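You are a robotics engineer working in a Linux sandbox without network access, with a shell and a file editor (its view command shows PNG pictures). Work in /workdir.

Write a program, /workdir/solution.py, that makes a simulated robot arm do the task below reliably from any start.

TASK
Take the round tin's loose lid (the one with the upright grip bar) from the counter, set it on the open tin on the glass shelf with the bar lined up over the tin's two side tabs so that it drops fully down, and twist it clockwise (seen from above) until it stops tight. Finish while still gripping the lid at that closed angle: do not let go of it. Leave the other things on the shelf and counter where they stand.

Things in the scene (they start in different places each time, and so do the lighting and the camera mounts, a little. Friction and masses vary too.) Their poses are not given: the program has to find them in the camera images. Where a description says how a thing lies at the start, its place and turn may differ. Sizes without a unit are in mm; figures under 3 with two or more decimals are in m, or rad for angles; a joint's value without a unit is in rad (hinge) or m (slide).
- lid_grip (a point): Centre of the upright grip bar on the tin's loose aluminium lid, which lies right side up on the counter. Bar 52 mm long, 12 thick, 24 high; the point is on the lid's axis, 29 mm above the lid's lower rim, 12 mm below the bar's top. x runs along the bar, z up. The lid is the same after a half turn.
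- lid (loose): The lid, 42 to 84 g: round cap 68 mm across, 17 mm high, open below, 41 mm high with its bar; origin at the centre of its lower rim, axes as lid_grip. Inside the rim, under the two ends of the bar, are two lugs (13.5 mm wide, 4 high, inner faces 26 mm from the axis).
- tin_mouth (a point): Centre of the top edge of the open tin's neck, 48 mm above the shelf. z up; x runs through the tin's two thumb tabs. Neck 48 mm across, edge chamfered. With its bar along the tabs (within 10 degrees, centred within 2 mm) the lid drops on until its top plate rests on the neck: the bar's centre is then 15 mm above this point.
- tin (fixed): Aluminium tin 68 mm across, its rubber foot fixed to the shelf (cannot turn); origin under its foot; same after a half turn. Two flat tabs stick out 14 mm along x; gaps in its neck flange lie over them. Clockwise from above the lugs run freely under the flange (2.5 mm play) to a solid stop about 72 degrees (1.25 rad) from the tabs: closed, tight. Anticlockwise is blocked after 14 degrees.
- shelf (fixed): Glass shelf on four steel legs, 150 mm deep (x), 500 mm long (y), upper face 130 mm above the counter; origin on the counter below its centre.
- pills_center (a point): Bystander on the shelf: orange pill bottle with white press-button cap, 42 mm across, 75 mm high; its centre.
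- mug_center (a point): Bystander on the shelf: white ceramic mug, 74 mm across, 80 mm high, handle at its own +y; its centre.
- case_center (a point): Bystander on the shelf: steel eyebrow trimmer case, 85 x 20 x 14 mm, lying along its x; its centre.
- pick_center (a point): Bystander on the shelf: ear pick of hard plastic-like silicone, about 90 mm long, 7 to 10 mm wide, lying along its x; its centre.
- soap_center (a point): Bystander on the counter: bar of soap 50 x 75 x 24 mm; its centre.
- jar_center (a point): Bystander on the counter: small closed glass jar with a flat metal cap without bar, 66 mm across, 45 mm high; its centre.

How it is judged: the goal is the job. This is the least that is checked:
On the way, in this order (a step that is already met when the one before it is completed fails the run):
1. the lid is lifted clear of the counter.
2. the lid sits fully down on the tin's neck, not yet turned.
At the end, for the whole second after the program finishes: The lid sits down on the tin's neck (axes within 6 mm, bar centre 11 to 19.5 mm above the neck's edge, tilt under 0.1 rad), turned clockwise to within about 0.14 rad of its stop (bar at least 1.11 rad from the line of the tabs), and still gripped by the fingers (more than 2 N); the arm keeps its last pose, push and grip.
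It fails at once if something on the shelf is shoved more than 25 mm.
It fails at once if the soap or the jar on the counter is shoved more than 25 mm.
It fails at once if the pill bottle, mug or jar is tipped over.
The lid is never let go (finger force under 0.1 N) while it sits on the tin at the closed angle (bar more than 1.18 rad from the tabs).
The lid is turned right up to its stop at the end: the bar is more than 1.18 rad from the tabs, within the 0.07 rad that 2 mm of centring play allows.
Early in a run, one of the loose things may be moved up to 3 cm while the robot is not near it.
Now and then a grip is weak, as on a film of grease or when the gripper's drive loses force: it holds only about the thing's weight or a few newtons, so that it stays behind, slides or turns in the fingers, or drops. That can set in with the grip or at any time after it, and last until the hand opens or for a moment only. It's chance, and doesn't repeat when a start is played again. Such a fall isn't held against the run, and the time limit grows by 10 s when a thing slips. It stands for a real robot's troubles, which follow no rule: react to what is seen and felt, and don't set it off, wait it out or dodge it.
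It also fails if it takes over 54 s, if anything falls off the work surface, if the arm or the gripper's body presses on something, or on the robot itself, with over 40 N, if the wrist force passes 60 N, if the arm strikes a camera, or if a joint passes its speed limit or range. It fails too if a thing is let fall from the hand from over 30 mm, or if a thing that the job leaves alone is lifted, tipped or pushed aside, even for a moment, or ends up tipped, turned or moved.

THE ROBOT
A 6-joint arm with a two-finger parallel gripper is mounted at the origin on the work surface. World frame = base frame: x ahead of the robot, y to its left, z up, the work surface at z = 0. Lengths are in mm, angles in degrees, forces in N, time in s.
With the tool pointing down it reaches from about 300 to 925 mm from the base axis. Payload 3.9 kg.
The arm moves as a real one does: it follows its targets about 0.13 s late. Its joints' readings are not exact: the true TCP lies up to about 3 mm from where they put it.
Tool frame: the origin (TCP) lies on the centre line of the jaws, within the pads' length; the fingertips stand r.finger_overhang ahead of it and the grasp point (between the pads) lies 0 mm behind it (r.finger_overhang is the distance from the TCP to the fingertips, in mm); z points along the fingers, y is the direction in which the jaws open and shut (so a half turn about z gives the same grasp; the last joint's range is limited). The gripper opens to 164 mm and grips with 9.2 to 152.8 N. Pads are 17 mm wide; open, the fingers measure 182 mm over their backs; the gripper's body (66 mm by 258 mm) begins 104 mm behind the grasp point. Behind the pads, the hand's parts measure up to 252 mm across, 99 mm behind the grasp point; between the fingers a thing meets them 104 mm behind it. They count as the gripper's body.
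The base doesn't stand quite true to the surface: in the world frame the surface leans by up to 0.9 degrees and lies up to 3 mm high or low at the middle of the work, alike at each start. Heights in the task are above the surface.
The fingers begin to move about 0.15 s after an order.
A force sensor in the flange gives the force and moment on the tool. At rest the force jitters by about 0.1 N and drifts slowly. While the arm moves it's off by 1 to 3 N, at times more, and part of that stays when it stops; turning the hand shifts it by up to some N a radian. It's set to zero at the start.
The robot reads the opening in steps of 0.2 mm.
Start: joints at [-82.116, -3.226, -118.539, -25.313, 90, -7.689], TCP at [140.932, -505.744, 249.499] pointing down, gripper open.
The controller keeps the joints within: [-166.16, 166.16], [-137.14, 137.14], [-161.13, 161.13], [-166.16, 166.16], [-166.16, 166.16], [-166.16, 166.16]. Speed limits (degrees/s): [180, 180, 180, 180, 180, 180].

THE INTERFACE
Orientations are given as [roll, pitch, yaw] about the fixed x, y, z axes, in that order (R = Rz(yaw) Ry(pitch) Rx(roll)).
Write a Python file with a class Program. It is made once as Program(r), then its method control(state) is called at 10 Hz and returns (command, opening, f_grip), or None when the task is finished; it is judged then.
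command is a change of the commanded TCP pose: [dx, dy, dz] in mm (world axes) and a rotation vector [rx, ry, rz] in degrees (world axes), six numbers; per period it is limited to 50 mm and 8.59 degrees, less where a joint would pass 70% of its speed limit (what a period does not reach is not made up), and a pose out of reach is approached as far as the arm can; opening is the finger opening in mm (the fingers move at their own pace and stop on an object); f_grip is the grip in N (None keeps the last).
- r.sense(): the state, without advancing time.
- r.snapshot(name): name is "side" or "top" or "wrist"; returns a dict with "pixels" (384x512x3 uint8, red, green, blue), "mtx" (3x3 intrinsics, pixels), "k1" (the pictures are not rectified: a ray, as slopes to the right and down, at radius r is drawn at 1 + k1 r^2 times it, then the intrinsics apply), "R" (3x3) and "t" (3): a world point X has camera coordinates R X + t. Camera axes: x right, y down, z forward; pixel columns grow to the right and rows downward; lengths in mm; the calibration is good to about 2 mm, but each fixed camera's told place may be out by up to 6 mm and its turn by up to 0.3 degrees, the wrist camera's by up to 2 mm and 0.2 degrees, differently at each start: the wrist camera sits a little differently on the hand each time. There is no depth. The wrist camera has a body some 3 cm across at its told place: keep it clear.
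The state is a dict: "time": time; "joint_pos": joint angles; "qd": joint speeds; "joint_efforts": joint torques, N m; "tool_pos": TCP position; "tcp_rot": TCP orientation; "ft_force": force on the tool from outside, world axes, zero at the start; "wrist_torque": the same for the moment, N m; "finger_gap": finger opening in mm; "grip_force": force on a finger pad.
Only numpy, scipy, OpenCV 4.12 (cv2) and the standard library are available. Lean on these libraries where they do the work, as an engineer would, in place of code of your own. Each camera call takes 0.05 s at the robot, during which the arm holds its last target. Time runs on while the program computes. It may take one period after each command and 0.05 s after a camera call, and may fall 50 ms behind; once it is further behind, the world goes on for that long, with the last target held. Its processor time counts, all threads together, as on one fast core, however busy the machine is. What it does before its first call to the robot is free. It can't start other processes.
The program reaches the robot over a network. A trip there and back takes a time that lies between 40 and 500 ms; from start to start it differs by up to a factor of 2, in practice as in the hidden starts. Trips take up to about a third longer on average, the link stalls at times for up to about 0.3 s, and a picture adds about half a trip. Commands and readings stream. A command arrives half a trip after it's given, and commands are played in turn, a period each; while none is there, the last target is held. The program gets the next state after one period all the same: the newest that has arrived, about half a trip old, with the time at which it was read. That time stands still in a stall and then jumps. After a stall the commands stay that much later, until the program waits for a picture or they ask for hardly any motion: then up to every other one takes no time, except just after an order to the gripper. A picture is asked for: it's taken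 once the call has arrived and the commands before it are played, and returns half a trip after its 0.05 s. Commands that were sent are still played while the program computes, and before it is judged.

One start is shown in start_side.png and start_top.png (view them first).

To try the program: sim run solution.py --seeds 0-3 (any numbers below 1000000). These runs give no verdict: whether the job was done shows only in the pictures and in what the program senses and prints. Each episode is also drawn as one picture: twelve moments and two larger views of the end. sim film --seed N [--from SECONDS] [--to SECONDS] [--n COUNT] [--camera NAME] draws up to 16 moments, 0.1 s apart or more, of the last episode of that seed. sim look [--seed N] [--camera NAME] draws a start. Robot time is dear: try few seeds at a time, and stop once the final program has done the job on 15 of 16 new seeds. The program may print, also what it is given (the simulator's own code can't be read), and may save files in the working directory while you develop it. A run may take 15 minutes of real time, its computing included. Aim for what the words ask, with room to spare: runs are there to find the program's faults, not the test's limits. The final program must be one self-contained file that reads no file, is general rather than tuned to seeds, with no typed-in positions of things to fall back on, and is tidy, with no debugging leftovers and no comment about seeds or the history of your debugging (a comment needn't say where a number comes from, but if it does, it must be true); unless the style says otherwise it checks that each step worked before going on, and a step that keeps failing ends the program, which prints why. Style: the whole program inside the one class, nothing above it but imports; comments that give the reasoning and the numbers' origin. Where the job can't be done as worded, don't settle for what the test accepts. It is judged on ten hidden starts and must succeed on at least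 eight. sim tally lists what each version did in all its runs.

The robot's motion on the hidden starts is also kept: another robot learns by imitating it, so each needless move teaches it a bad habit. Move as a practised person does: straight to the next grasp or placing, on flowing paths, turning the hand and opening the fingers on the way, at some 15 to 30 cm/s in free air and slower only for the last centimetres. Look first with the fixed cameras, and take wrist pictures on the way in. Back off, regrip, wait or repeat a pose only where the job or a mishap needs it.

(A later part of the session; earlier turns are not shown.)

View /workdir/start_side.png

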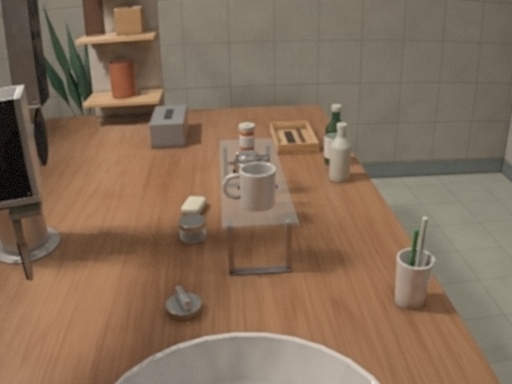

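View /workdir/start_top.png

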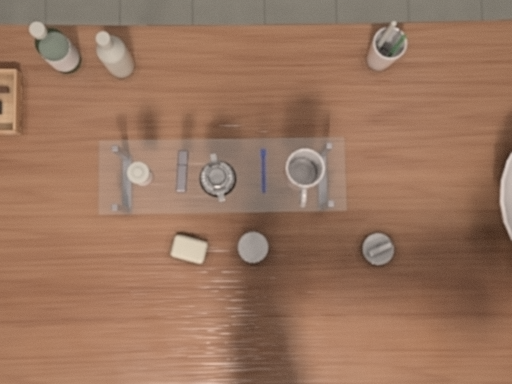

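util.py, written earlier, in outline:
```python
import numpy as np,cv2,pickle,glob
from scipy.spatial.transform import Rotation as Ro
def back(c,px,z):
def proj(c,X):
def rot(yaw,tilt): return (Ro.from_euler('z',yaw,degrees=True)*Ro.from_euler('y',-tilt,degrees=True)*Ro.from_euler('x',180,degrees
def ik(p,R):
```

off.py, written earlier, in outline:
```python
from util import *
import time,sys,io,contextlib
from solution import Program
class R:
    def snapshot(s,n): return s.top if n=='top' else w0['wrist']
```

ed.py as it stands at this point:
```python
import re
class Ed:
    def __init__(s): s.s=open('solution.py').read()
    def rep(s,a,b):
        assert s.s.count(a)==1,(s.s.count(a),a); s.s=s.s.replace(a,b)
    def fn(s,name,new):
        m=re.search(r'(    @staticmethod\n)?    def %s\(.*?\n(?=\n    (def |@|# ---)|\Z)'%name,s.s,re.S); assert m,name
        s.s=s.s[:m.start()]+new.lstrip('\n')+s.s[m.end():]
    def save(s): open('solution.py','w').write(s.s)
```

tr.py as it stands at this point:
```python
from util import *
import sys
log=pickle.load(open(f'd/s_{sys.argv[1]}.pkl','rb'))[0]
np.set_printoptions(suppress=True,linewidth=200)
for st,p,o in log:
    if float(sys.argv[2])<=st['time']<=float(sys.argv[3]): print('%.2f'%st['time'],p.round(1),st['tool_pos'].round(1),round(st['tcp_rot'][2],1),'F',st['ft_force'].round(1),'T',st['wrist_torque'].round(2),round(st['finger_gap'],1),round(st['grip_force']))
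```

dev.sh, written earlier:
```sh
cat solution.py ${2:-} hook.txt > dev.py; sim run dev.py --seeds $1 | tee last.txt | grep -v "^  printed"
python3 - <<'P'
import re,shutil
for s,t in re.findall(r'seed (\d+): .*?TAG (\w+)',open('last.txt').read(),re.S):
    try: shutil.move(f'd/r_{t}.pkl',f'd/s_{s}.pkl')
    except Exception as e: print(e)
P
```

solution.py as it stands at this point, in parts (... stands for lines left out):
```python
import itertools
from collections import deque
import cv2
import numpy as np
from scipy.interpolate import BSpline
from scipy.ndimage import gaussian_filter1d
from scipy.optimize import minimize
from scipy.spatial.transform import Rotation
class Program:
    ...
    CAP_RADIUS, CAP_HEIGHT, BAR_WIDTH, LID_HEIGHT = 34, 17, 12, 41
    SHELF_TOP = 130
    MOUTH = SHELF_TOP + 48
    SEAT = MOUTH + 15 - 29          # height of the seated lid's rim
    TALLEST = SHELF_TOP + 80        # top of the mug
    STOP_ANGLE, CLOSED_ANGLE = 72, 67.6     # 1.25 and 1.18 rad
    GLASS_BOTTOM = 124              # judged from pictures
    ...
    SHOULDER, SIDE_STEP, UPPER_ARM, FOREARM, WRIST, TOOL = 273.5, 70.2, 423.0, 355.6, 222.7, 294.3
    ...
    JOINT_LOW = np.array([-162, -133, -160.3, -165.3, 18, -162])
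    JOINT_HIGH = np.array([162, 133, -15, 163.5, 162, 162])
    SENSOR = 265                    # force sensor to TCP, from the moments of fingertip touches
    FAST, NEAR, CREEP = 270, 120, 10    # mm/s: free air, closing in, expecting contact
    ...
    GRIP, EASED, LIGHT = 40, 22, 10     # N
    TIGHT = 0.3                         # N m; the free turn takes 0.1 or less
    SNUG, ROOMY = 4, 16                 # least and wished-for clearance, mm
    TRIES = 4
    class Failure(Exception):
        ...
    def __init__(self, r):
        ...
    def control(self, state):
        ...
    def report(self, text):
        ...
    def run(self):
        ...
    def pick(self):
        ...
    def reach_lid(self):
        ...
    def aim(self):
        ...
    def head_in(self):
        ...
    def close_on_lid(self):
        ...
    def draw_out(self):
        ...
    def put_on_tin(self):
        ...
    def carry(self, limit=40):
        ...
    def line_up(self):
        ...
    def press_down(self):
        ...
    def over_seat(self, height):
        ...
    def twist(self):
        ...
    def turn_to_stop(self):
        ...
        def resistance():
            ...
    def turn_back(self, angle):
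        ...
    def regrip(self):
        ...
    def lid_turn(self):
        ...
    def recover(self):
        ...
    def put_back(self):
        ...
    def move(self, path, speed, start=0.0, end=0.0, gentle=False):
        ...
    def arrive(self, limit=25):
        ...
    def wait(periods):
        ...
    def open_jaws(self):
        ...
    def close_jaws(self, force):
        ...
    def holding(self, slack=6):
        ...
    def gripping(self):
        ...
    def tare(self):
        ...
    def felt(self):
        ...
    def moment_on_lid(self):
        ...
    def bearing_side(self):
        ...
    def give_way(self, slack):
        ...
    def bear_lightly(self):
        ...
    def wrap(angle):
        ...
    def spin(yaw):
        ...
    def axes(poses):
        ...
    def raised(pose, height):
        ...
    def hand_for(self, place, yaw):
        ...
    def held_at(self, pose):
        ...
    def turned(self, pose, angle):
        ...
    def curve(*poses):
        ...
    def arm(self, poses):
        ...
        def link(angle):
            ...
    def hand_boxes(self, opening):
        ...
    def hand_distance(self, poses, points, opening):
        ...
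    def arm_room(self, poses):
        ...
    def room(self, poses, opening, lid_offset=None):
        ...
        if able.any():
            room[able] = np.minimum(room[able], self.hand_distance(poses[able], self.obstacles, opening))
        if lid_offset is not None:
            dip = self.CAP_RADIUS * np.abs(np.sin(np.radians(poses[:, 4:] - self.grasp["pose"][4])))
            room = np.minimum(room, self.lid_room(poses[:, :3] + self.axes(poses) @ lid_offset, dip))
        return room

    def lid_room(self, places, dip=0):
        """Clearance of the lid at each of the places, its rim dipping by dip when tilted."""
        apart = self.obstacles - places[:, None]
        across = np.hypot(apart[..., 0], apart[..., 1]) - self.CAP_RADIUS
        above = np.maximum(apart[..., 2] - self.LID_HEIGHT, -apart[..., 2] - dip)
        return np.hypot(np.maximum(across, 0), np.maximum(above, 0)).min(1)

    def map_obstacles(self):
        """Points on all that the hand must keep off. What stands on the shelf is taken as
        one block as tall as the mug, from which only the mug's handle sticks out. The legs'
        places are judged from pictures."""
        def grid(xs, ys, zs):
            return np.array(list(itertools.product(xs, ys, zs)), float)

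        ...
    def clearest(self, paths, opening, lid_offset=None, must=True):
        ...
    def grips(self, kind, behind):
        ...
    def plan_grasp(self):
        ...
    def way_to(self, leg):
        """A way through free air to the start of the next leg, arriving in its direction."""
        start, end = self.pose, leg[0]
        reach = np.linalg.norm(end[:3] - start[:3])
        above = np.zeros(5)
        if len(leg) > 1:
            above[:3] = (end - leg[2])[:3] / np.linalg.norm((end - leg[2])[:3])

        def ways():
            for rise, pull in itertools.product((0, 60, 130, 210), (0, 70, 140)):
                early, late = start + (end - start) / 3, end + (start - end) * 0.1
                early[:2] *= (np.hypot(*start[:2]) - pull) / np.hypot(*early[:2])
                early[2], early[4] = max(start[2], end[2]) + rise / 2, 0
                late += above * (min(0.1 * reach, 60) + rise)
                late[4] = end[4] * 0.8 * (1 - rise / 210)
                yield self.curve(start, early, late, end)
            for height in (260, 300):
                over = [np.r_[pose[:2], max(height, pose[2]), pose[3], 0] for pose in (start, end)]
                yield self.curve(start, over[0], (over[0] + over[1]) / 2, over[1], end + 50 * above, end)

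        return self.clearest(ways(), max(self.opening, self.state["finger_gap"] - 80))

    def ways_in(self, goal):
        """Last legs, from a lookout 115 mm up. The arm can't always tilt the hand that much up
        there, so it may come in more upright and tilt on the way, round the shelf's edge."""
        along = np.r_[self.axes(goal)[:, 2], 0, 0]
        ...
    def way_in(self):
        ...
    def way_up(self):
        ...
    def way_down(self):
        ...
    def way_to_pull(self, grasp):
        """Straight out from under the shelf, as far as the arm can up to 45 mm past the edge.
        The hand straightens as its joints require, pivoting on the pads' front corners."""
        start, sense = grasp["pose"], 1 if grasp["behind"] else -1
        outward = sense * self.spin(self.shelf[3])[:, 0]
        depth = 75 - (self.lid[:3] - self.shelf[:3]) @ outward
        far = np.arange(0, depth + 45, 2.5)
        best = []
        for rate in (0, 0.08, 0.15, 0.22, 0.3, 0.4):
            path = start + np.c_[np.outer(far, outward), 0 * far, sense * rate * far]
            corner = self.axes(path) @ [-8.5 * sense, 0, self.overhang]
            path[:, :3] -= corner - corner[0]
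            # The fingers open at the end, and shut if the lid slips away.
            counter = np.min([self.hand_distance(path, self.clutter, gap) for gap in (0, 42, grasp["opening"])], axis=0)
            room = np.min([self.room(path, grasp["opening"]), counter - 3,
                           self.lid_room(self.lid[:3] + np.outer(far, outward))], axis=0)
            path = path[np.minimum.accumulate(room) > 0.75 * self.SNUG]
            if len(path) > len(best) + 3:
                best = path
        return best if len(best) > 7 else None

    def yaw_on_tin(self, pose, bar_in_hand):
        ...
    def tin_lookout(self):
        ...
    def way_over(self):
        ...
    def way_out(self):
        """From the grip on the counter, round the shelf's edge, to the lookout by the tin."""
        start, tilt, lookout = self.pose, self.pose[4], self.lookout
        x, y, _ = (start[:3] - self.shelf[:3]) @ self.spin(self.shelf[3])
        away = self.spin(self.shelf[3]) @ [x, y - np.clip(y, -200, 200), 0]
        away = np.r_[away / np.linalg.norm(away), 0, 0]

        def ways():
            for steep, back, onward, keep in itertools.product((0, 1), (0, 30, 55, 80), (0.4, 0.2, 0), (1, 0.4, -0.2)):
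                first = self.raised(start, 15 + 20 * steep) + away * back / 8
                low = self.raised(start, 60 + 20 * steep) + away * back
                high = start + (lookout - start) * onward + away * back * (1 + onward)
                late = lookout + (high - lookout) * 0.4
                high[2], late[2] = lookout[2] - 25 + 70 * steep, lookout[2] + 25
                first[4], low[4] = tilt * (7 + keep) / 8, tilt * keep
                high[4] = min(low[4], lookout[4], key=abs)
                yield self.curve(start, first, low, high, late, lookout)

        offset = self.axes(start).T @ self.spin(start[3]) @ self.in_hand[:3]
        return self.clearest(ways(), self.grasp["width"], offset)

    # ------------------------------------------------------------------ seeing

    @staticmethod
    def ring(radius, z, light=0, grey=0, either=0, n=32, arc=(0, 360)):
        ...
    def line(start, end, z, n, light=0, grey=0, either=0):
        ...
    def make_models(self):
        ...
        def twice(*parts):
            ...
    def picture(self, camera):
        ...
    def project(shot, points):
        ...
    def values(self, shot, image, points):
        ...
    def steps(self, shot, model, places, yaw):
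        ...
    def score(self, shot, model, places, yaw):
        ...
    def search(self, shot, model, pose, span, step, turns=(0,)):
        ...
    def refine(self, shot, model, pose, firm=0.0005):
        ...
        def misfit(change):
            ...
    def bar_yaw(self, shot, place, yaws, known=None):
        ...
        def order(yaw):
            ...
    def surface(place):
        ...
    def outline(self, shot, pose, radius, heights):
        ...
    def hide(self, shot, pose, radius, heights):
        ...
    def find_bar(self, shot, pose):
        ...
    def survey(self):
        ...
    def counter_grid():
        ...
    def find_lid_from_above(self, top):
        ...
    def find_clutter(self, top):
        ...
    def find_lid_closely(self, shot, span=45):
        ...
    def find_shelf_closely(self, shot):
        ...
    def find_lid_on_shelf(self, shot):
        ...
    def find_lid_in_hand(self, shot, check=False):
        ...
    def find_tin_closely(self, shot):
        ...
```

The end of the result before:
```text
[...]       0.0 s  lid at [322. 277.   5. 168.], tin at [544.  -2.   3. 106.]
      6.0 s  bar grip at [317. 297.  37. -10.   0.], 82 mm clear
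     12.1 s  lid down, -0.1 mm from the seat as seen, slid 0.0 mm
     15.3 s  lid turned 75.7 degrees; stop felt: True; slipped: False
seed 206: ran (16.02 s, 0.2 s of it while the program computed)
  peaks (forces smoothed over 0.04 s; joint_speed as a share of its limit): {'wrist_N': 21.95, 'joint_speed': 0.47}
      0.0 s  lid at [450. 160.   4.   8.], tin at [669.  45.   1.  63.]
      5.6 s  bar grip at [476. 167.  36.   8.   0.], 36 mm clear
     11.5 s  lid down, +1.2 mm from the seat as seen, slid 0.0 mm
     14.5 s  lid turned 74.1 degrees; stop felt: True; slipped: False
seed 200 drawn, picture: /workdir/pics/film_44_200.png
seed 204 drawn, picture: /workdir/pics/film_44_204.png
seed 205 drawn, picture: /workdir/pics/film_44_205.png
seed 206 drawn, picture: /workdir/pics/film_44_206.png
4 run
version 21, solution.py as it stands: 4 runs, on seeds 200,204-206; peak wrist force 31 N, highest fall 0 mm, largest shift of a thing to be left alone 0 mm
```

```bash
cd /workdir && cat > st.py <<'E'
from util import *
import time,sys,io,contextlib,copy,traceback
from solution import Program
import off
from multiprocessing import Pool
def base(s):
    r=off.R(); r.top=pickle.load(open(f'looks/c_{s}.pkl','rb')); p=Program(r); p.state=off.w0['st']; p.pose=np.r_[p.state['tool_pos'],-74.4,0]
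    with contextlib.redirect_stdout(io.StringIO()): p.survey()
    p.r=None
    return p
def trial(p,s,k):
    rng=np.random.default_rng(s*100+k)
    try:
        p.plan_grasp(); g=p.grasp; w=p.way_to(np.r_[max(p.lid[0]-125,360),p.lid[1],260,g['pose'][3],0][None] if g['behind'] else g['path']); p.pose=w[-1] if g['behind'] else g['path'][8]
        p.state=dict(p.state,finger_gap=p.opening)
        for _ in range(20):
            a=rng.uniform(0,6.3); q=p.lid[:2]+rng.uniform(10,30)*np.array([np.cos(a),np.sin(a)])
            if np.linalg.norm(p.clutter[:,:2]-q,axis=1).min()>33 and np.linalg.norm(p.obstacles[p.obstacles[:,2]<20,:2]-q,axis=1).min()>36: break
        else: q=p.lid[:2]
        p.lid[:2]=q; p.lid[3]+=rng.uniform(-20,20); p.map_obstacles(); kinds=''
        for k_ in range(4):
            p.plan_grasp(); g=p.grasp; kinds+=g['kind']+'B'*g['behind']+' '
            if p.way_in() is None: p.way_to(g['path']); kinds+='via '
            if g['kind']!='edge': break
            p.pose=g['pull'][-1]; p.round_cap=True; p.lid[:2]+=p.pose[:2]-g['pose'][:2]; p.map_obstacles()
        else: raise p.Failure('pulls')
        p.pose=g['pose'];p.in_hand=p.lid-p.pose[:4];p.in_hand[:3]=p.spin(-p.pose[3])@p.in_hand[:3]
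        p.lookout=p.tin_lookout(); t=time.process_time(); w=p.way_out()
        return s,k,'ok',kinds,time.process_time()-t
    except p.Failure as e:
        pickle.dump(p.__dict__,open(f'd/fail_{s}_{k}.pkl','wb'))
        return s,k,'FAIL',str(e),[f.name for f in traceback.extract_tb(e.__traceback__)][1:],p.lid.round(),p.pose.round()
def job(s):
    b=base(s); return [trial(copy.deepcopy(b),s,k) for k in range(6)]
if __name__=='__main__':
    R=sum(Pool().map(job,list(range(100))+[200]),[])
    for r in R:
        if r[2]!='ok': print(*r)
    from collections import Counter
    print(Counter(r[3] for r in R)); print('t',np.percentile([r[4] for r in R if r[2]=='ok'],[50,90,99,100]))
E
nproc; OMP_NUM_THREADS=1 OPENBLAS_NUM_THREADS=1 python3 st.py
```

```text
4
multiprocessing.pool.RemoteTraceback: 
"""
Traceback (most recent call last):
  File "/workdir/st.py", line 34, in job
    b=base(s); return [trial(copy.deepcopy(b),s,k) for k in range(6)]
                       ~~~~~^^^^^^^^^^^^^^^^^^^^^^
  File "/workdir/st.py", line 22, in trial
    p.plan_grasp(); g=p.grasp; kinds+=g['kind']+'B'*g['behind']+' '
    ~~~~~~~~~~~~^^
  File "/workdir/solution.py", line 675, in plan_grasp
    grasp["pull"] = self.way_to_pull(grasp)
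                    ~~~~~~~~~~~~~~~~^^^^^^^
  File "/workdir/solution.py", line 757, in way_to_pull
    path[:, :3] -= corner - corner[0]
                            ~~~~~~^^^
IndexError: index 0 is out of bounds for axis 0 with size 0
"""

The above exception was the direct cause of the following exception:

Traceback (most recent call last):
  File "/workdir/st.py", line 36, in <module>
    R=sum(Pool().map(job,list(range(100))+[200]),[])
          ~~~~~~~~~~^^^^^^^^^^^^^^^^^^^^^^^^^^^^
IndexError: index 0 is out of bounds for axis 0 with size 0
```

```bash
cd /workdir && sed -i 's/far = np.arange(0, depth + 45, 2.5)/far = np.arange(0, max(depth, 0) + 45, 2.5)/' solution.py && OMP_NUM_THREADS=1 OPENBLAS_NUM_THREADS=1 python3 st.py
```

```text
66 1 FAIL there is no clear way for the arm ['way_out', 'clearest'] [493. -91.   4. 151.] [493. -91.  22.   2.  27.]
71 1 FAIL there is no clear way for the arm ['way_to', 'clearest'] [469.  95.   4. 101.] [429.  69. 118.   1.   4.]
Counter({'bar ': 342, 'cap ': 173, 'edgeB via cap ': 41, 'edge cap ': 30, 'edge via cap ': 11, 'cap via ': 5, 'bar via ': 2, 'there is no clear way for the arm': 2})
t [0.01648446 0.07949364 0.14337858 0.24148316]
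```

```bash
cd /workdir && cat > d2.py <<'E'
from util import *
import st,copy
from solution import Program
np.set_printoptions(suppress=True,linewidth=220,precision=0)
def load(n):
    p=Program.__new__(Program); p.__dict__=pickle.load(open(f'd/fail_{n}.pkl','rb')); return p
def p200():
    p=st.base(200); d=np.array([4.5,6.5])
    for a in (p.shelf,p.tin,p.mug,p.clutter): a[...,:2]+=d
    p.lid[:]=[516,-65,3,132]; p.map_obstacles(); p.pose=np.array([515,-65,21,-2,20.]); p.round_cap=True; p.plan_grasp(); p.pose=p.grasp['pose']
    p.in_hand=p.lid-p.pose[:4];p.in_hand[:3]=p.spin(-p.pose[3])@p.in_hand[:3]; p.in_hand[1]=2.5; p.lookout=p.tin_lookout(); return p
def spy(p):
    o=p.clearest
    def c(paths,op,off=None,must=True):
        paths=list(paths); S=[]
        for path in paths:
            room=p.room(path[::2],op,off); gone=np.r_[0,np.cumsum(np.linalg.norm(np.diff(path[::2,:3],axis=0),axis=1))]
            w=np.minimum(np.minimum(room[0]+.05*gone,room[-1]+.05*(gone[-1]-gone)),16); S.append((room/np.maximum(w,1)).min())
        print('best %.2f'%max(S),len(S))
        for i in np.argsort(S)[::-1][:2] if max(S)>0 else (0,len(S)//2,len(S)-1):
            q=paths[i][::2][:16]; print(i); print(q.T); print('arm ',p.arm_room(q)); print('hand',p.hand_distance(q,p.obstacles,op)); print('all ',p.room(q,op,off))
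        return o(paths,op,off,must)
    p.clearest=c
if __name__=='__main__':
  for p,f in ((p200(),'out'),(load('66_1'),'out'),(load('71_1'),'to')):
    print('=====',p.pose,p.shelf,p.lid,p.grasp['pose'],p.grasp['path'][0]); spy(p)
    try: p.way_out() if f=='out' else p.way_to(p.grasp['path'])
    except p.Failure as e: print(e)
E
OMP_NUM_THREADS=1 python3 d2.py
```

```text
===== [516. -65.  21.  -2.  20.] [608.  28.   2.  -2.] [516. -65.   3. 132.] [516. -65.  21.  -2.  20.] [474. -63. 136.  -2.  20.]
best 0.36 72
50
[[516. 515. 513. 511. 508. 505. 503. 500. 497. 495. 493. 491. 490. 489. 488. 488.]
 [-65. -65. -65. -65. -64. -64. -63. -61. -60. -58. -56. -53. -49. -45. -41. -35.]
 [ 21.  31.  41.  50.  59.  68.  78.  88.  98. 109. 121. 135. 149. 164. 178. 193.]
 [ -2.  -2.  -2.  -2.  -2.  -2.  -2.  -2.  -2.  -2.  -2.  -1.  -1.  -1.  -0.   0.]
 [ 20.  19.  17.  16.  14.  11.   9.   7.   5.   3.   1.  -0.  -1.  -2.  -2.  -3.]]
arm  [ 77.  91. 107. 115. 121. 127. 134. 141. 149. 151. 151. 151. 151. 151. 151. 151.]
hand [17. 19. 22. 24. 22. 21. 20. 19. 18. 23. 25. 29. 31. 37. 43. 45.]
all  [17. 19. 17. 15. 12.  9.  6. 12.  6.  6.  8. 11. 13. 14. 22. 32.]
53
[[516. 515. 513. 511. 508. 505. 503. 500. 497. 495. 493. 491. 489. 489. 488. 488.]
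 [-65. -65. -65. -65. -65. -65. -65. -64. -64. -64. -64. -64. -64. -63. -62. -60.]
 [ 21.  31.  41.  50.  59.  68.  78.  88.  98. 109. 121. 135. 149. 164. 178. 193.]
 [ -2.  -2.  -2.  -2.  -2.  -2.  -2.  -2.  -2.  -2.  -2.  -2.  -2.  -2.  -2.  -2.]
 [ 20.  19.  17.  16.  14.  11.   9.   7.   5.   3.   1.  -0.  -1.  -2.  -2.  -3.]]
arm  [ 77.  91. 107. 115. 121. 127. 134. 142. 149. 151. 151. 151. 151. 151. 151. 151.]
hand [17. 19. 22. 24. 22. 21. 20. 18. 18. 22. 26. 29. 31. 37. 43. 45.]
all  [17. 19. 17. 15. 12.  9.  7. 13.  6.  5.  8. 10. 12. 13. 21. 31.]
there is no clear way for the arm
===== [493. -91.  22.   2.  27.] [553.  49.   3.   2.] [493. -91.   4. 151.] [493. -91.  22.   2.  27.] [449. -93. 137.   2.  16.]
best 0.04 72
58
[[493. 490. 487. 483. 478. 473. 468. 462. 457. 452. 447. 443. 440. 437. 435. 433.]
 [-91. -91. -91. -91. -91. -91. -91. -91. -90. -90. -88. -87. -85. -83. -81. -78.]
 [ 22.  32.  42.  51.  60.  69.  79.  89.  99. 110. 122. 136. 150. 165. 180. 194.]
 [  2.   2.   2.   2.   2.   2.   2.   2.   3.   3.   3.   3.   3.   4.   4.   4.]
 [ 27.  26.  25.  24.  23.  21.  20.  18.  17.  16.  14.  13.  13.  12.  12.  12.]]
arm  [10. 21. 36. 52. 61. 61. 62. 62. 62. 62. 62. 62. 61. 60. 59. 57.]
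hand [ 9. 12. 17. 19. 18. 18. 18. 20. 24. 25. 26. 28. 32. 41. 52. 54.]
all  [ 9. 12. 13.  9.  5.  0.  6. 15.  5.  1.  6. 10. 14. 17. 28. 38.]
71
[[493. 489. 484. 478. 471. 464. 457. 449. 442. 436. 430. 425. 422. 419. 417. 416.]
 [-91. -91. -92. -92. -92. -93. -93. -93. -94. -94. -94. -94. -94. -94. -93. -92.]
 [ 22.  32.  42.  51.  60.  69.  79.  89.  99. 110. 122. 136. 150. 165. 180. 194.]
 [  2.   2.   2.   2.   2.   2.   2.   2.   2.   2.   2.   2.   2.   2.   2.   3.]
 [ 27.  25.  23.  21.  18.  15.  12.  10.   7.   4.   2.  -0.  -2.  -3.  -3.  -4.]]
arm  [ 10.  28.  51.  67.  71.  75.  80.  86.  92.  98. 104. 108. 112. 115. 116. 116.]
hand [ 9. 12. 17. 19. 19. 14. 17. 26. 32. 39. 43. 49. 53. 60. 68. 70.]
all  [ 9. 12. 10.  5.  0.  0.  2. 11. 15. 21. 28. 33. 37. 40. 44. 51.]
there is no clear way for the arm
===== [429.  69. 118.   1.   4.] [535.  96.   3.   1.] [469.  95.   4. 101.] [479.  95.  21.   1. -66.] [840. 101. 136.   1. -20.]
best 0.01 14
10
[[429. 424. 424. 429. 437. 449. 464. 482. 502. 524. 548. 574. 600. 627. 655. 682.]
 [ 69.  68.  67.  66.  66.  67.  68.  69.  71.  72.  74.  76.  78.  80.  81.  83.]
 [118. 130. 141. 151. 159. 168. 175. 181. 187. 191. 195. 198. 201. 202. 203. 203.]
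 [  1.   1.   1.   1.   1.   1.   1.   1.   1.   1.   1.   1.   1.   1.   1.   1.]
 [  4.   3.   3.   3.   2.   2.   2.   1.   1.   1.   0.  -0.  -0.  -1.  -1.  -2.]]
arm  [ 86.  84.  85.  91. 101. 115. 132. 144. 143. 143. 143. 143. 143. 143. 143. 143.]
hand [21. 27. 27. 23. 15.  5.  2.  3.  1.  3.  4.  0.  1. 25. 52. 80.]
all  [21. 27. 27. 23. 15.  5.  2.  3.  1.  3.  4.  0.  1. 25. 52. 80.]
13
[[429. 431. 440. 453. 470. 491. 514. 538. 564. 591. 617. 642. 666. 689. 711. 732.]
 [ 69.  70.  70.  72.  73.  75.  77.  80.  82.  84.  86.  87.  89.  91.  92.  94.]
 [118. 167. 207. 238. 261. 277. 288. 295. 299. 300. 300. 300. 300. 299. 298. 295.]
 [  1.   1.   1.   1.   1.   1.   1.   1.   1.   1.   1.   1.   1.   1.   1.   1.]
 [  4.   3.   2.   1.   1.   0.   0.   0.   0.   0.   0.  -0.  -0.  -0.  -0.  -1.]]
arm  [ 86.  95. 107. 124. 143. 143. 143. 143. 143. 143. 143. 143. 143. 142. 142. 142.]
hand [ 21.  21.  15.  21.  37.  53.  64.  71.  74.  76.  77.  86.  99. 115. 132. 148.]
all  [ 21.  21.  15.  21.  37.  53.  64.  71.  74.  76.  77.  86.  99. 115. 132. 142.]
there is no clear way for the arm
```

```bash
cd /workdir && cat > e6.py <<'E'
from ed import Ed
e=Ed()
e.fn('lid_room','''
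    def lid_room(self, places, dip=0):
        """Clearance of the lid at each of the places, its rim dipping by dip when tilted.
        The cap and the bar, whose corners are 27 mm from the axis, are each taken as a cylinder."""
        apart = self.obstacles - places[:, None]
        across, up = np.hypot(apart[..., 0], apart[..., 1]), apart[..., 2]
        return np.min([np.hypot(np.maximum(across - radius, 0), np.maximum(np.maximum(up - top, -up) - dip, 0)).min(1)
                       for radius, top in ((self.CAP_RADIUS, self.CAP_HEIGHT), (27, self.LID_HEIGHT))], axis=0)
''')
i=e.s.index("        def ways():\n            for steep, back"); j=e.s.index("        offset = self.axes(start).T")
e.s=e.s[:i]+'''        def ways():
            # The steepest start is for a lid between jar and shelf: up over the one, back under the other.
            for steep, back, onward, keep in itertools.product((0, 1, 2), (0, 30, 55, 80), (0.4, 0.2, 0), (1, 0.4, -0.2)):
                first = self.raised(start, (15, 35, 60)[steep]) + away * back / 8
                low = self.raised(start, (60, 80, 70)[steep]) + away * back
                high = start + (lookout - start) * onward + away * back * (1 + onward)
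                late = lookout + (high - lookout) * 0.4
                high[2], late[2] = lookout[2] + (45 if steep else -25), lookout[2] + 25
                first[4], low[4] = tilt * (7 + keep) / 8, tilt * keep
                high[4] = min(low[4], lookout[4], key=abs)
                yield self.curve(start, first, *[low] * max(steep, 1), high, late, lookout)

'''+e.s[j:]
e.save()
E
python3 e6.py; sed -i 's/\[::2\]\[:16\]/[::2]/' d2.py; OMP_NUM_THREADS=1 python3 d2.py | grep -A30 -E "^best" | cut -c1-200 | awk '/^best|=====|no clear/{print} /best 0.0/{f=1} f{print}' | head -60
```

```text
best 0.75 108
===== [493. -91.  22.   2.  27.] [553.  49.   3.   2.] [493. -91.   4. 151.] [493. -91.  22.   2.  27.] [449. -93. 137.   2.  16.]
best 0.45 108
===== [429.  69. 118.   1.   4.] [535.  96.   3.   1.] [469.  95.   4. 101.] [479.  95.  21.   1. -66.] [840. 101. 136.   1. -20.]
best 0.01 14
best 0.01 14
10
[[429. 424. 424. 429. 437. 449. 464. 482. 502. 524. 548. 574. 600. 627. 655. 682. 709. 735. 760. 784. 805. 825. 842. 855. 866. 873. 876. 874. 868. 857. 840.]
 [ 69.  68.  67.  66.  66.  67.  68.  69.  71.  72.  74.  76.  78.  80.  81.  83.  85.  87.  88.  90.  91.  93.  94.  95.  96.  97.  98.  99. 100. 101. 101.]
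 [118. 130. 141. 151. 159. 168. 175. 181. 187. 191. 195. 198. 201. 202. 203. 203. 203. 201. 200. 197. 194. 191. 187. 182. 177. 171. 165. 158. 151. 144. 136.]
 [  1.   1.   1.   1.   1.   1.   1.   1.   1.   1.   1.   1.   1.   1.   1.   1.   1.   1.   1.   1.   1.   1.   1.   1.   1.   1.   1.   1.   1.   1.   1.]
 [  4.   3.   3.   3.   2.   2.   2.   1.   1.   1.   0.  -0.  -0.  -1.  -1.  -2.  -3.  -3.  -4.  -5.  -6.  -7.  -8.  -9. -10. -11. -13. -14. -16. -18. -20.]]
arm  [ 86.  84.  85.  91. 101. 115. 132. 144. 143. 143. 143. 143. 143. 143. 143. 143. 143. 143. 143. 143. 143. 143. 143. 143. 142. 142. 142. 142. 142. 142. 142.]
hand [ 21.  27.  27.  23.  15.   5.   2.   3.   1.   3.   4.   0.   1.  25.  52.  80. 106. 129. 138. 129. 125. 120. 117. 115. 111. 108. 104.  99.  93.  86.  80.]
all  [ 21.  27.  27.  23.  15.   5.   2.   3.   1.   3.   4.   0.   1.  25.  52.  80. 106. 129. 138. 129. 125. 120. 117. 115. 111. 108. 104.  99.  93.  86.  80.]
13
[[429. 431. 440. 453. 470. 491. 514. 538. 564. 591. 617. 642. 666. 689. 711. 732. 752. 770. 787. 803. 818. 831. 842. 852. 859. 864. 866. 865. 860. 852. 840.]
 [ 69.  70.  70.  72.  73.  75.  77.  80.  82.  84.  86.  87.  89.  91.  92.  94.  95.  96.  97.  98.  99.  99. 100. 100. 100. 100. 100. 101. 101. 101. 101.]
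 [118. 167. 207. 238. 261. 277. 288. 295. 299. 300. 300. 300. 300. 299. 298. 295. 292. 287. 281. 273. 263. 251. 237. 222. 207. 192. 177. 164. 152. 143. 136.]
 [  1.   1.   1.   1.   1.   1.   1.   1.   1.   1.   1.   1.   1.   1.   1.   1.   1.   1.   1.   1.   1.   1.   1.   1.   1.   1.   1.   1.   1.   1.   1.]
 [  4.   3.   2.   1.   1.   0.   0.   0.   0.   0.   0.  -0.  -0.  -0.  -0.  -1.  -1.  -2.  -3.  -4.  -5.  -7.  -8. -10. -12. -14. -16. -18. -19. -20. -20.]]
arm  [ 86.  95. 107. 124. 143. 143. 143. 143. 143. 143. 143. 143. 143. 142. 142. 142. 142. 142. 142. 142. 142. 142. 142. 142. 142. 142.   0.   0.   0.   0. 142.]
hand [ 21.  21.  15.  21.  37.  53.  64.  71.  74.  76.  77.  86.  99. 115. 132. 148. 164. 179. 174. 167. 160. 156. 152. 143. 131. 120. 109. 100.  92.  85.  80.]
all  [ 21.  21.  15.  21.  37.  53.  64.  71.  74.  76.  77.  86.  99. 115. 132. 142. 142. 142. 142. 142. 142. 142. 142. 142. 131. 120.   0.   0.   0.   0.  80.]
there is no clear way for the arm
there is no clear way for the arm
```

```bash
cd /workdir && cat > e7.py <<'E'
from ed import Ed
e=Ed()
e.rep('''            for height in (260, 300):
                over = [np.r_[pose[:2], max(height, pose[2]), pose[3], 0] for pose in (start, end)]
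                yield self.curve(start, over[0], (over[0] + over[1]) / 2, over[1], end + 50 * above, end)
''','''            for lead, height in itertools.product((50, 0), (260, 300)):
                over = [np.r_[pose[:2], max(height, pose[2]), pose[3], 0] for pose in (start, end)]
                yield self.curve(start, over[0], (over[0] + over[1]) / 2, over[1], end + lead * above, end)
''')
e.rep('''            for steep, back, onward, keep in itertools.product((0, 1, 2), (0, 30, 55, 80), (0.4, 0.2, 0), (1, 0.4, -0.2)):
''','''            shapes = itertools.product((0, 1, 2), (0, 30, 55, 80), (0.4, 0.2, 0), (1, 0.4, -0.2))
            for steep, back, onward, keep in shapes:
''')
e.save()
E
python3 e7.py; awk 'length>120{print FILENAME": "FNR": "length}' solution.py; rm d/fail_*; sed -i 's/for k in range(6)\]/for k in range(14)]/' st.py; OMP_NUM_THREADS=1 OPENBLAS_NUM_THREADS=1 python3 st.py
```

```text
2 10 FAIL the lid lies where the hand can't reach it ['plan_grasp'] [ 529. -235.    4.  137.] [ 408. -212.  260.    0.    0.]
28 9 FAIL there is no clear way for the arm ['way_out', 'clearest'] [497. 205.   4.  54.] [492. 205.  22.  -2.  34.]
93 11 FAIL the lid lies where the hand can't reach it ['plan_grasp'] [550.  55.   3. 179.] [462.  71. 135.  -8.  18.]
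Counter({'bar ': 800, 'cap ': 390, 'edgeB via cap ': 103, 'edge cap ': 75, 'edge via cap ': 24, 'cap via ': 13, 'bar via ': 6, "the lid lies where the hand can't reach it": 2, 'there is no clear way for the arm': 1})
t [0.02504921 0.10809415 0.31638874 0.45399008]
```

```bash
cd /workdir && sim run solution.py --seeds 200,207-210 | grep -vE "printed|drawn"; sim tally | tail -1
```

```text
seed 200: ran (18.79 s, 0.42 s of it while the program computed)
  peaks (forces smoothed over 0.04 s; joint_speed as a share of its limit): {'wrist_N': 19.43, 'joint_speed': 0.48}
      0.0 s  lid at [ 563. -104.    3.  132.], tin at [606. 192.   2. 154.]
      5.0 s  edge grip at [541. -68.  22.  -2.  30.], 12 mm clear
      7.9 s  cap grip at [514. -65.  21.  -2.  20.], 18 mm clear
     14.4 s  lid down, +0.6 mm from the seat as seen, slid 0.0 mm
     17.3 s  lid turned 73.3 degrees; stop felt: True; slipped: False
seed 207: ran (16.45 s, 0.17 s of it while the program computed)
  peaks (forces smoothed over 0.04 s; joint_speed as a share of its limit): {'wrist_N': 24.94, 'joint_speed': 0.36}
      0.0 s  lid at [355. 304.   5. 136.], tin at [599. 110.   2. 141.]
      6.1 s  bar grip at [372. 291.  37. -48.   0.], 25 mm clear
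     12.1 s  lid down, +0.9 mm from the seat as seen, slid 0.0 mm
     14.9 s  lid turned 73.3 degrees; stop felt: True; slipped: False
seed 208: ran (15.56 s, 0.13 s of it while the program computed)
  peaks (forces smoothed over 0.04 s; joint_speed as a share of its limit): {'wrist_N': 23.04, 'joint_speed': 0.4}
      0.0 s  lid at [ 513. -127.    4.   32.], tin at [669. 114.   1.  80.]
      4.7 s  bar grip at [ 527. -153.   39.   34.   20.], 18 mm clear
     10.8 s  lid down, +0.6 mm from the seat as seen, slid 0.0 mm
     13.9 s  lid turned 74.9 degrees; stop felt: True; slipped: False
seed 209: ran (35.16 s, 0.64 s of it while the program computed)
  peaks (forces smoothed over 0.04 s; joint_speed as a share of its limit): {'wrist_N': 28.71, 'joint_speed': 0.54}
      0.0 s  lid at [564.  77.   3.  48.], tin at [ 566. -200.    3.   37.]
      6.9 s  edge grip at [519. 101.  23.  -4.  28.], 14 mm clear
      7.7 s  the lid slipped out of the pinch
     11.7 s  edge grip at [528. 103.  23.  -3.  30.], 9 mm clear
     12.3 s  the lid slipped out of the pinch
     18.7 s  the lid is not where it was seen
     20.4 s  edge grip at [580. 101.  21. -10. -66.], 18 mm clear
     23.9 s  cap grip at [709.  96.  17.  -8.  -8.], 17 mm clear
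     30.7 s  lid down, -1.9 mm from the seat as seen, slid 0.0 mm
     33.6 s  lid turned 73.3 degrees; stop felt: True; slipped: False
seed 210: ran (9.92 s, 0.38 s of it while the program computed)
  peaks (forces smoothed over 0.04 s; joint_speed as a share of its limit): {'wrist_N': 2.57, 'joint_speed': 0.43}
      0.0 s  lid at [501.  87.   4.  72.], tin at [ 567. -202.    3.  173.]
      5.6 s  edge grip at [487. 118.  22.   1.  24.], 4 mm clear
      7.9 s  cap grip at [462. 118.  21.   1.  20.], 18 mm clear
      8.3 s  giving up: there is no clear way for the arm
5 run
version 22, solution.py as it stands: 5 runs, on seeds 200,207-210; peak wrist force 29 N, highest fall 0 mm, largest shift of a thing to be left alone 0 mm
```

```bash
cd /workdir && cat >> hook.txt <<'E'
    def way_out(s):
        pickle.dump({k:v for k,v in s.__dict__.items() if k not in('job','r','log','shots','fits')},open('d/fail_live.pkl','wb'))
        return super().way_out()
E
bash dev.sh 210 | grep -vE "TAG|drawn"; cat > d3.py <<'E'
from d2 import *
p=load('live'); print(p.pose,p.shelf,p.lid,p.in_hand,p.lookout,p.tin,p.mug); c=p.clutter; print(c[np.linalg.norm(c[:,:2]-p.lid[:2],axis=1)<70].T); spy(p)
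try: p.way_out()
except p.Failure as e: print(e)
E
python3 d3.py | cut -c1-200; sim film --seed 209 --from 6.5 --to 8 --n 16 --camera wrist
```

```text
seed 210: ran (9.98 s, 0.45 s of it while the program computed)
  peaks (forces smoothed over 0.04 s; joint_speed as a share of its limit): {'wrist_N': 2.57, 'joint_speed': 0.43}
      0.0 s  lid at [501.  87.   4.  72.], tin at [ 567. -202.    3.  173.]
      0.0 s     shelf [556.  -40.    3.1   0.8]
      3.9 s     fit lid [501.54 119.15   4.56  -0.77] 0.45
      3.9 s     bar 69.5
      3.9 s     shelf [556.  -27.5   3.1   1. ]
      4.6 s     fit lid [501.72 118.48   3.16   2.21] 0.47
      4.6 s     bar 69.0
      4.6 s     shelf [555.5 -29.    3.1   1. ]
      5.6 s  edge grip at [487. 118.  22.   1.  24.], 4 mm clear
      7.1 s     fit lid [467.28 118.31   2.4   -0.28] 0.31
      7.1 s     bar 69.0
      7.1 s     shelf [555.  -29.    3.1   0.8]
      7.8 s  cap grip at [462. 118.  21.   1.  20.], 18 mm clear
      8.2 s     fit lid [  4.62   0.66 -18.42  70.68] 0.20
      8.2 s     bar 68.2
      8.2 s  giving up: there is no clear way for the arm
1 run
[462. 118.  21.   1.  20.] [555. -29.   3.   1.] [467. 118.   2.  69.] [  5.   1. -18.  68.] [ 510. -137.  246.  -76.   20.] [ 566. -191.    3.  173.] [558. 142.   3. 161.]
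[[415. 423. 427. 427. 427. 423. 419. 411. 403. 419. 423. 427. 427. 427. 423. 415. 407. 403. 403. 419. 403. 419. 419.]
 [161. 153. 145. 137. 129. 121. 113. 109. 101. 157. 149. 141. 133. 125. 117. 109. 105. 105. 121. 121. 137. 137. 153.]
 [ 26.  26.  26.  26.  26.  26.  26.  26.  26.  50.  50.  50.  50.  50.  50.  50.  50.  50.  50.  50.  50.  50.  50.]]
best 0.00 108
0
[[ 462.  462.  462.  462.  463.  463.  463.  464.  465.  466.  467.  468.  470.  472.  474.  476.  478.  480.  482.  484.  486.  488.  491.  493.  495.  498.  500.  502.  505.  507.  510.]
 [ 118.  118.  118.  118.  117.  116.  115.  113.  110.  106.  102.   96.   90.   82.   74.   65.   56.   45.   35.   23.   12.   -1.  -13.  -26.  -40.  -54.  -69.  -85. -101. -118. -137.]
 [  21.   25.   31.   36.   43.   49.   57.   65.   73.   83.   93.  103.  115.  127.  139.  151.  163.  175.  187.  199.  210.  220.  230.  238.  245.  251.  254.  256.  255.  252.  246.]
 [   1.    1.    1.    1.    0.    0.   -0.   -1.   -2.   -3.   -4.   -6.   -8.  -10.  -13.  -15.  -18.  -21.  -25.  -28.  -32.  -35.  -39.  -43.  -47.  -51.  -56.  -60.  -65.  -70.  -76.]
 [  20.   20.   20.   20.   20.   20.   20.   20.   20.   20.   20.   20.   20.   20.   20.   20.   20.   20.   20.   20.   20.   20.   20.   20.   20.   20.   20.   20.   20.   20.   20.]]
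arm  [37. 40. 44. 47. 52. 57. 63. 65. 65. 66. 66. 67. 68. 69. 71. 73. 75. 77. 80. 83. 87. 91. 90. 85. 81. 76. 73. 69. 67. 65. 65.]
hand [14. 15. 17. 21. 23. 23. 24. 20. 16. 11.  8.  4.  0.  0.  0.  0.  6.  0.  2.  0.  3.  2. 11. 15. 20. 24. 30. 30. 30. 30. 21.]
all  [10.  7.  7.  7.  8.  8.  8.  9. 12. 11.  8.  1.  0.  0.  0.  0.  0.  0.  0.  0.  0.  0.  0.  7. 14. 19. 23. 24. 23. 20. 14.]
54
[[ 462.  460.  456.  452.  448.  443.  438.  433.  428.  424.  421.  418.  415.  414.  413.  413.  414.  415.  418.  421.  425.  430.  436.  442.  450.  458.  467.  477.  487.  498.  510.]
 [ 118.  118.  118.  118.  117.  116.  114.  112.  109.  105.  100.   94.   88.   80.   72.   63.   54.   44.   34.   23.   12.    0.  -12.  -24.  -38.  -52.  -67.  -83. -100. -118. -137.]
 [  21.   31.   40.   50.   59.   68.   77.   87.   98.  109.  121.  134.  149.  164.  179.  194.  208.  222.  234.  245.  254.  261.  266.  269.  270.  269.  267.  264.  259.  253.  246.]
 [   1.    1.    1.    1.    0.    0.   -0.   -1.   -2.   -3.   -4.   -6.   -8.  -10.  -13.  -15.  -18.  -21.  -25.  -28.  -32.  -35.  -39.  -43.  -47.  -51.  -56.  -60.  -65.  -70.  -76.]
 [  20.   20.   20.   20.   20.   20.   20.   20.   20.   20.   20.   20.   20.   20.   20.   20.   20.   20.   20.   20.   20.   20.   20.   20.   20.   20.   20.   20.   20.   20.   20.]]
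arm  [37. 42. 46. 50. 50.  0.  0.  0.  0.  0.  0.  0.  0.  0. 11. 10. 11. 13. 16. 20. 25. 32. 41. 50. 61. 74. 73. 69. 67. 65. 65.]
hand [14. 16. 18. 18. 17. 15. 17. 24. 34. 45. 44. 43. 45. 50. 58. 59. 59. 53. 52. 50. 52. 51. 52. 50. 48. 43. 41. 38. 34. 30. 21.]
all  [10.  5.  1.  2.  0.  0.  0.  0.  0.  0.  0.  0.  0.  0. 11. 10. 11. 13. 16. 20. 25. 32. 41. 41. 39. 38. 36. 32. 27. 21. 14.]
107
[[ 462.  457.  450.  441.  431.  421.  412.  403.  396.  391.  387.  385.  383.  383.  382.  382.  382.  383.  384.  386.  390.  395.  402.  411.  422.  434.  448.  463.  478.  494.  510.]
 [ 118.  118.  118.  118.  118.  118.  118.  118.  118.  118.  117.  117.  117.  117.  117.  117.  117.  117.  115.  112.  108.  101.   91.   77.   58.   36.   10.  -21.  -55.  -94. -137.]
 [  21.   42.   58.   70.   78.   83.   86.   88.   89.   90.   91.   94.   98.  104.  112.  124.  139.  156.  175.  195.  214.  231.  246.  257.  265.  269.  269.  267.  262.  255.  246.]
 [   1.    1.    1.    1.    1.    1.    1.    1.    1.    1.    1.    1.    1.    1.    1.    1.    1.    1.    0.   -1.   -3.   -5.   -9.  -13.  -19.  -26.  -34.  -43.  -53.  -64.  -76.]
 [  20.   18.   16.   14.   11.    8.    5.    2.    0.   -1.   -2.   -3.   -4.   -4.   -4.   -4.   -4.   -4.   -4.   -3.   -2.   -1.    1.    3.    6.    9.   12.   15.   18.   19.   20.]]
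arm  [37. 61. 65. 67. 69. 73. 76. 80. 84. 86. 88. 90. 91. 91. 91. 92. 91. 91. 90. 89. 87. 83. 79. 74. 70. 69. 73. 83. 76. 68. 65.]
hand [14. 20. 18. 14. 16. 21. 24. 27. 28. 29. 30. 32. 36. 42. 51. 62. 77. 85. 91. 93. 90. 87. 81. 74. 65. 57. 50. 43. 38. 31. 21.]
all  [10.  2.  0.  0.  3.  7.  8.  8.  8.  8.  9. 12. 15. 21. 30. 41. 56. 65. 64. 68. 74. 69. 62. 54. 47. 41. 35. 32. 29. 23. 14.]
there is no clear way for the arm
picture: /workdir/pics/part_12_209.png
```

View /workdir/pics/part_12_209.png

```bash
cd /workdir && bash dev.sh 209 | grep -vE "TAG|drawn"; python3 tr.py 209 6.5 8.2 | cut -c1-150; python3 tr.py 55 4.5 6.2 | cut -c1-150; python3 tr.py 210 5.6 6.8 | cut -c1-150
```

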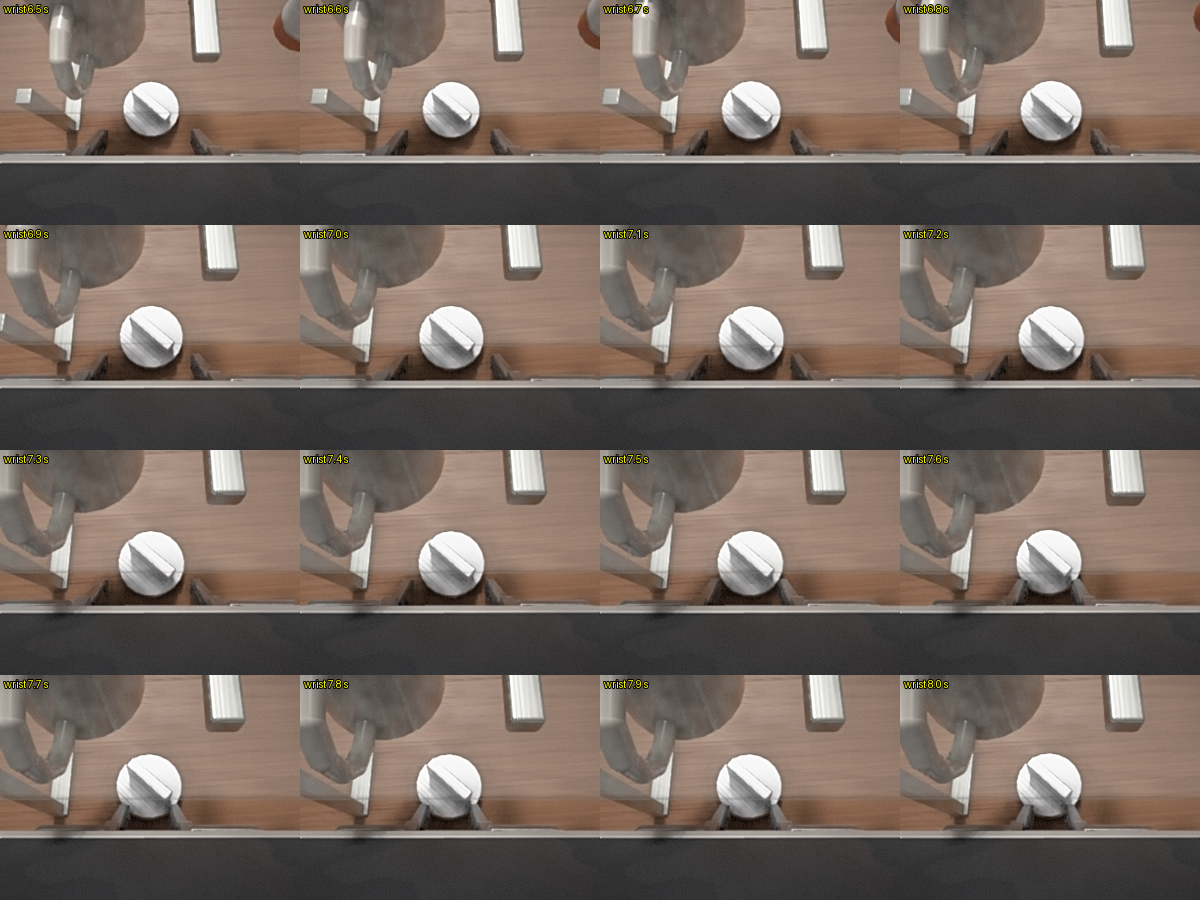

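```text
seed 209: ran (24.77 s, 0.32 s of it while the program computed)
  peaks (forces smoothed over 0.04 s; joint_speed as a share of its limit): {'wrist_N': 29.71, 'joint_speed': 0.55}
      0.0 s  lid at [564.  77.   3.  48.], tin at [ 566. -200.    3.   37.]
      0.0 s     shelf [584.  -34.    2.7  -3.2]
      3.6 s     fit lid [550.32  98.63   4.13   0.89] 0.35
      3.6 s     bar 44.5
      3.6 s     shelf [582.  -21.5   2.7  -3.5]
      5.6 s     fit lid [548.21  98.79   4.84  -0.74] 0.51
      5.6 s     bar 45.0
      5.6 s     shelf [581.5 -21.5   2.7  -3.5]
      6.6 s  edge grip at [519. 101.  24.  -4.  28.], 14 mm clear
      7.4 s  the lid slipped out of the pinch
      7.9 s     fit lid [559.07 106.14   8.68   1.49] 0.30
      7.9 s     bar 37.5
      7.9 s     shelf [581.  -21.5   2.7  -3.5]
      9.8 s     fit lid [551.93 105.82   5.35   0.38] 0.53
      9.8 s     bar 12.5
      9.8 s     shelf [581.5 -21.5   2.7  -3.2]
     10.6 s     fit lid [551.88 105.67   4.77  -0.35] 0.53
     10.6 s     bar 13.0
     10.6 s     shelf [581.  -21.5   2.7  -3.2]
     11.6 s  edge grip at [537. 107.  24.  -3.  32.], 4 mm clear
     13.4 s     fit lid [470.64 112.5    4.49  -1.27] 0.43
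     13.4 s     bar 11.5
     13.4 s     shelf [581.5 -21.5   2.7  -3.5]
     14.5 s  cap grip at [471. 113.  21.  -4.   4.], 16 mm clear
     15.0 s     fit lid [  1.32   2.51 -16.88  16.32] 0.15
     15.0 s     bar 15.0
     17.7 s     fit lid [  1.72   2.14 -21.52  16.23] 0.13
     17.7 s     bar 15.0
     17.7 s     fit tin [ 563.6  -191.02    3.66   33.78] 0.25
     20.3 s     fit lid [  1.72   2.22 -19.8   15.11] 0.14
     20.3 s     bar 15.0
     20.3 s  lid down, +5.6 mm from the seat as seen, slid 0.0 mm
     23.3 s     fit lid [  1.45   2.48 -19.78  17.64] 0.17
     23.3 s     bar 15.0
     23.3 s  lid turned 73.3 degrees; stop felt: True; slipped: False
1 run
6.58 [519.3 100.6  23.5  -3.5  28. ] [515.3 100.9  33.2] -3.5 F [-1.5 -2.2  0.1] T [0.1  1.11 0.03] 84.0 0
6.67 [519.3 100.6  23.5  -3.5  28. ] [516.9 100.6  29.5] -3.5 F [-1.6 -2.  -1. ] T [0.1  1.14 0.03] 84.0 0
6.78 [519.3 100.6  23.5  -3.5  28. ] [518.1 100.3  26.6] -3.5 F [-1.6 -2.1 -1.1] T [0.1  1.12 0.04] 84.0 0
6.88 [519.3 100.6  23.5  -3.5  28. ] [518.8 100.3  24.8] -3.5 F [-1.7 -2.2 -1.2] T [0.08 1.12 0.04] 84.0 0
6.97 [519.3 100.6  23.5  -3.5  28. ] [519.1 100.3  24. ] -3.5 F [-1.9 -2.1 -0.8] T [0.09 1.11 0.05] 84.0 0
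7.08 [519.3 100.6  23.5  -3.5  28. ] [519.3 100.3  23.8] -3.5 F [-2.2 -2.2 -1. ] T [0.09 1.11 0.04] 77.0 0
7.17 [519.3 100.6  23.5  -3.5  28. ] [519.3 100.4  23.8] -3.5 F [-2.3 -2.  -0.8] T [0.1  1.12 0.03] 62.9 0
7.27 [516.6 100.7  23.6  -3.5  27.8] [519.4 100.4  23.9] -3.5 F [-4.3 -1.9  6.5] T [0.04 0.59 0.03] 49.7 12
7.37 [516.6 100.7  23.6  -3.5  27.8] [520.3 100.5  25.7] -3.5 F [-7.  -0.8 19. ] T [ 0.1  -0.39  0.12] 38.2 18
7.47 [516.6 100.7  23.6  -3.5  27.8] [520.6 100.5  26.2] -3.5 F [-7.8 -2.8 22.9] T [-0.26 -0.69 -0.09] 32.1 19
7.58 [516.6 100.7  23.6  -3.5  27.8] [521.  100.5  26.9] -3.6 F [-8.2 -2.2 28.4] T [-0.16 -1.1  -0.03] 15.8 18
7.67 [516.6 100.7  23.6  -3.5  27.8] [520.7 100.5  26.9] -3.5 F [-6.  -1.1 24. ] T [ 0.2  -1.09  0.17] 2.2 13
7.78 [516.6 100.7  23.6  -3.5  27.8] [519.8 100.4  26.8] -3.5 F [-3.3 -3.1 21.2] T [-0.13 -1.47  0.01] 0.4 11
7.88 [513.9 100.4  28.2  -3.5  26.7] [519.2 100.3  26.4] -3.5 F [-3.2 -3.6 10.1] T [-0.3  -0.06 -0.14] 7.4 5
4.53 [468.1 -55.1  28.1  -2.   21.5] [461.6 -56.9  48.8] -1.9 F [-1.1  3.3  1. ] T [ 0.1   0.84 -0.09] 84.0 0
4.63 [469.1 -55.2  25.3  -2.   21.7] [464.4 -55.8  40.4] -1.9 F [-0.3  2.7  0.6] T [ 0.09  0.86 -0.09] 84.0 0
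4.74 [469.7 -55.2  23.7  -2.   21.9] [466.6 -55.4  33.2] -1.9 F [-0.6  3.1  0.5] T [ 0.07  0.9  -0.11] 84.0 0
4.84 [470.  -55.2  22.7  -2.   22. ] [468.1 -55.1  28.7] -1.9 F [-0.7  2.9  0.7] T [ 0.08  0.92 -0.09] 84.0 0
4.94 [470.  -55.2  22.7  -2.   22. ] [469.  -54.9  25.9] -1.9 F [-1.   2.9  0.4] T [ 0.07  0.95 -0.1 ] 84.0 0
5.03 [470.  -55.2  22.7  -2.   22. ] [469.6 -54.9  24.3] -1.9 F [-1.3  3.1  1. ] T [ 0.08  0.93 -0.09] 84.0 0
5.14 [470.  -55.2  22.7  -2.   22. ] [470.  -55.   23.3] -1.9 F [-1.3  3.   1.3] T [ 0.07  0.95 -0.09] 84.0 0
5.24 [470.  -55.2  22.7  -2.   22. ] [470.1 -55.2  23.1] -2.0 F [-1.   2.9  1.3] T [ 0.08  0.96 -0.1 ] 77.0 0
5.33 [470.  -55.2  22.7  -2.   22. ] [470.1 -55.3  23. ] -2.0 F [-1.4  3.2  1.2] T [ 0.06  0.95 -0.1 ] 64.2 0
5.43 [467.3 -55.1  22.9  -2.   21.2] [470.1 -55.3  23. ] -2.0 F [-0.9  3.1  1.7] T [ 0.13  0.91 -0.08] 58.6 20
5.53 [462.  -54.9  23.2  -2.   19.5] [470.1 -55.3  23. ] -2.0 F [-1.2  3.   2.3] T [ 0.16  0.86 -0.08] 58.6 20
5.64 [454.2 -54.7  23.7  -2.   17.1] [469.8 -55.3  23. ] -2.0 F [-0.2  3.4  3.2] T [ 0.1   0.54 -0.08] 58.6 20
5.74 [444.5 -54.3  24.3  -2.   14. ] [467.  -55.7  23.2] -2.1 F [-0.2  2.7  2.7] T [ 0.06  0.43 -0.08] 58.6 20
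5.84 [434.4 -54.   24.9  -2.   10.8] [461.8 -55.8  23.5] -2.2 F [0.7 3.2 3.1] T [ 0.07  0.39 -0.1 ] 58.6 20
5.94 [425.  -53.6  25.4  -2.    7.9] [454.2 -55.6  23.9] -2.2 F [0.  3.3 3.4] T [ 0.07  0.29 -0.1 ] 58.6 20
6.04 [417.8 -53.4  25.8  -2.    5.6] [444.5 -55.2  24.3] -2.2 F [0.5 3.1 4.9] T [ 0.05  0.05 -0.08] 58.6 20
6.14 [413.  -53.2  26.1  -2.    4.1] [434.6 -54.7  24.9] -2.1 F [1.4 2.4 4.3] T [ 0.07  0.   -0.09] 58.6 20
5.69 [486.7 118.2  21.7   1.   24. ] [485.9 118.3  23.5] 1.0 F [-1.2  0.7  0.2] T [0.04 1.01 0.01] 84.0 0
5.80 [486.7 118.2  21.7   1.   24. ] [486.5 118.3  22.4] 1.0 F [-1.8  0.8  0.1] T [0.03 1.03 0.02] 84.0 0
5.90 [486.7 118.2  21.7   1.   24. ] [486.6 118.3  22.1] 1.0 F [-1.5  0.4 -0.1] T [0.02 1.02 0.02] 77.0 0
6.00 [483.9 118.2  21.9   1.   23.1] [486.7 118.3  22. ] 1.0 F [-1.3  0.6  0.2] T [0.04 1.01 0.01] 65.3 22
6.10 [478.3 118.1  22.2   1.   21.4] [486.8 118.3  22.1] 1.0 F [-1.4  1.   0.8] T [0.03 0.99 0.03] 65.3 22
6.20 [469.9 117.9  22.8   1.   18.7] [486.4 118.2  22.1] 1.0 F [-0.6  1.3  1.7] T [0.11 0.61 0.03] 65.3 22
6.30 [461.4 117.8  23.3   1.   16.1] [483.5 117.9  22.2] 1.0 F [-0.3  0.9  2.4] T [ 0.1   0.52 -0.  ] 65.3 22
6.40 [455.9 117.7  23.6   1.   14.4] [477.8 117.9  22.5] 1.0 F [-0.3  1.   2.2] T [ 0.09  0.51 -0.  ] 65.3 22
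6.50 [453.1 117.6  23.8   1.   13.5] [470.2 117.8  22.9] 1.0 F [-1.2  0.6  0.6] T [ 0.07  0.62 -0.01] 65.3 22
6.60 [453.1 117.6  23.8   1.   13.5] [462.8 117.6  23.5] 1.0 F [-0.8  0.8 -0.1] T [0.02 0.61 0.01] 65.3 22
6.70 [453.1 117.6  23.8   1.   13.5] [457.6 117.5  24. ] 1.0 F [-1.   1.1 -0. ] T [0.02 0.54 0.01] 65.3 22
6.79 [453.1 117.6  23.8   1.   13.5] [455.1 117.5  24.3] 1.0 F [-1.7  0.9  1. ] T [0.03 0.52 0.02] 65.3 22
```

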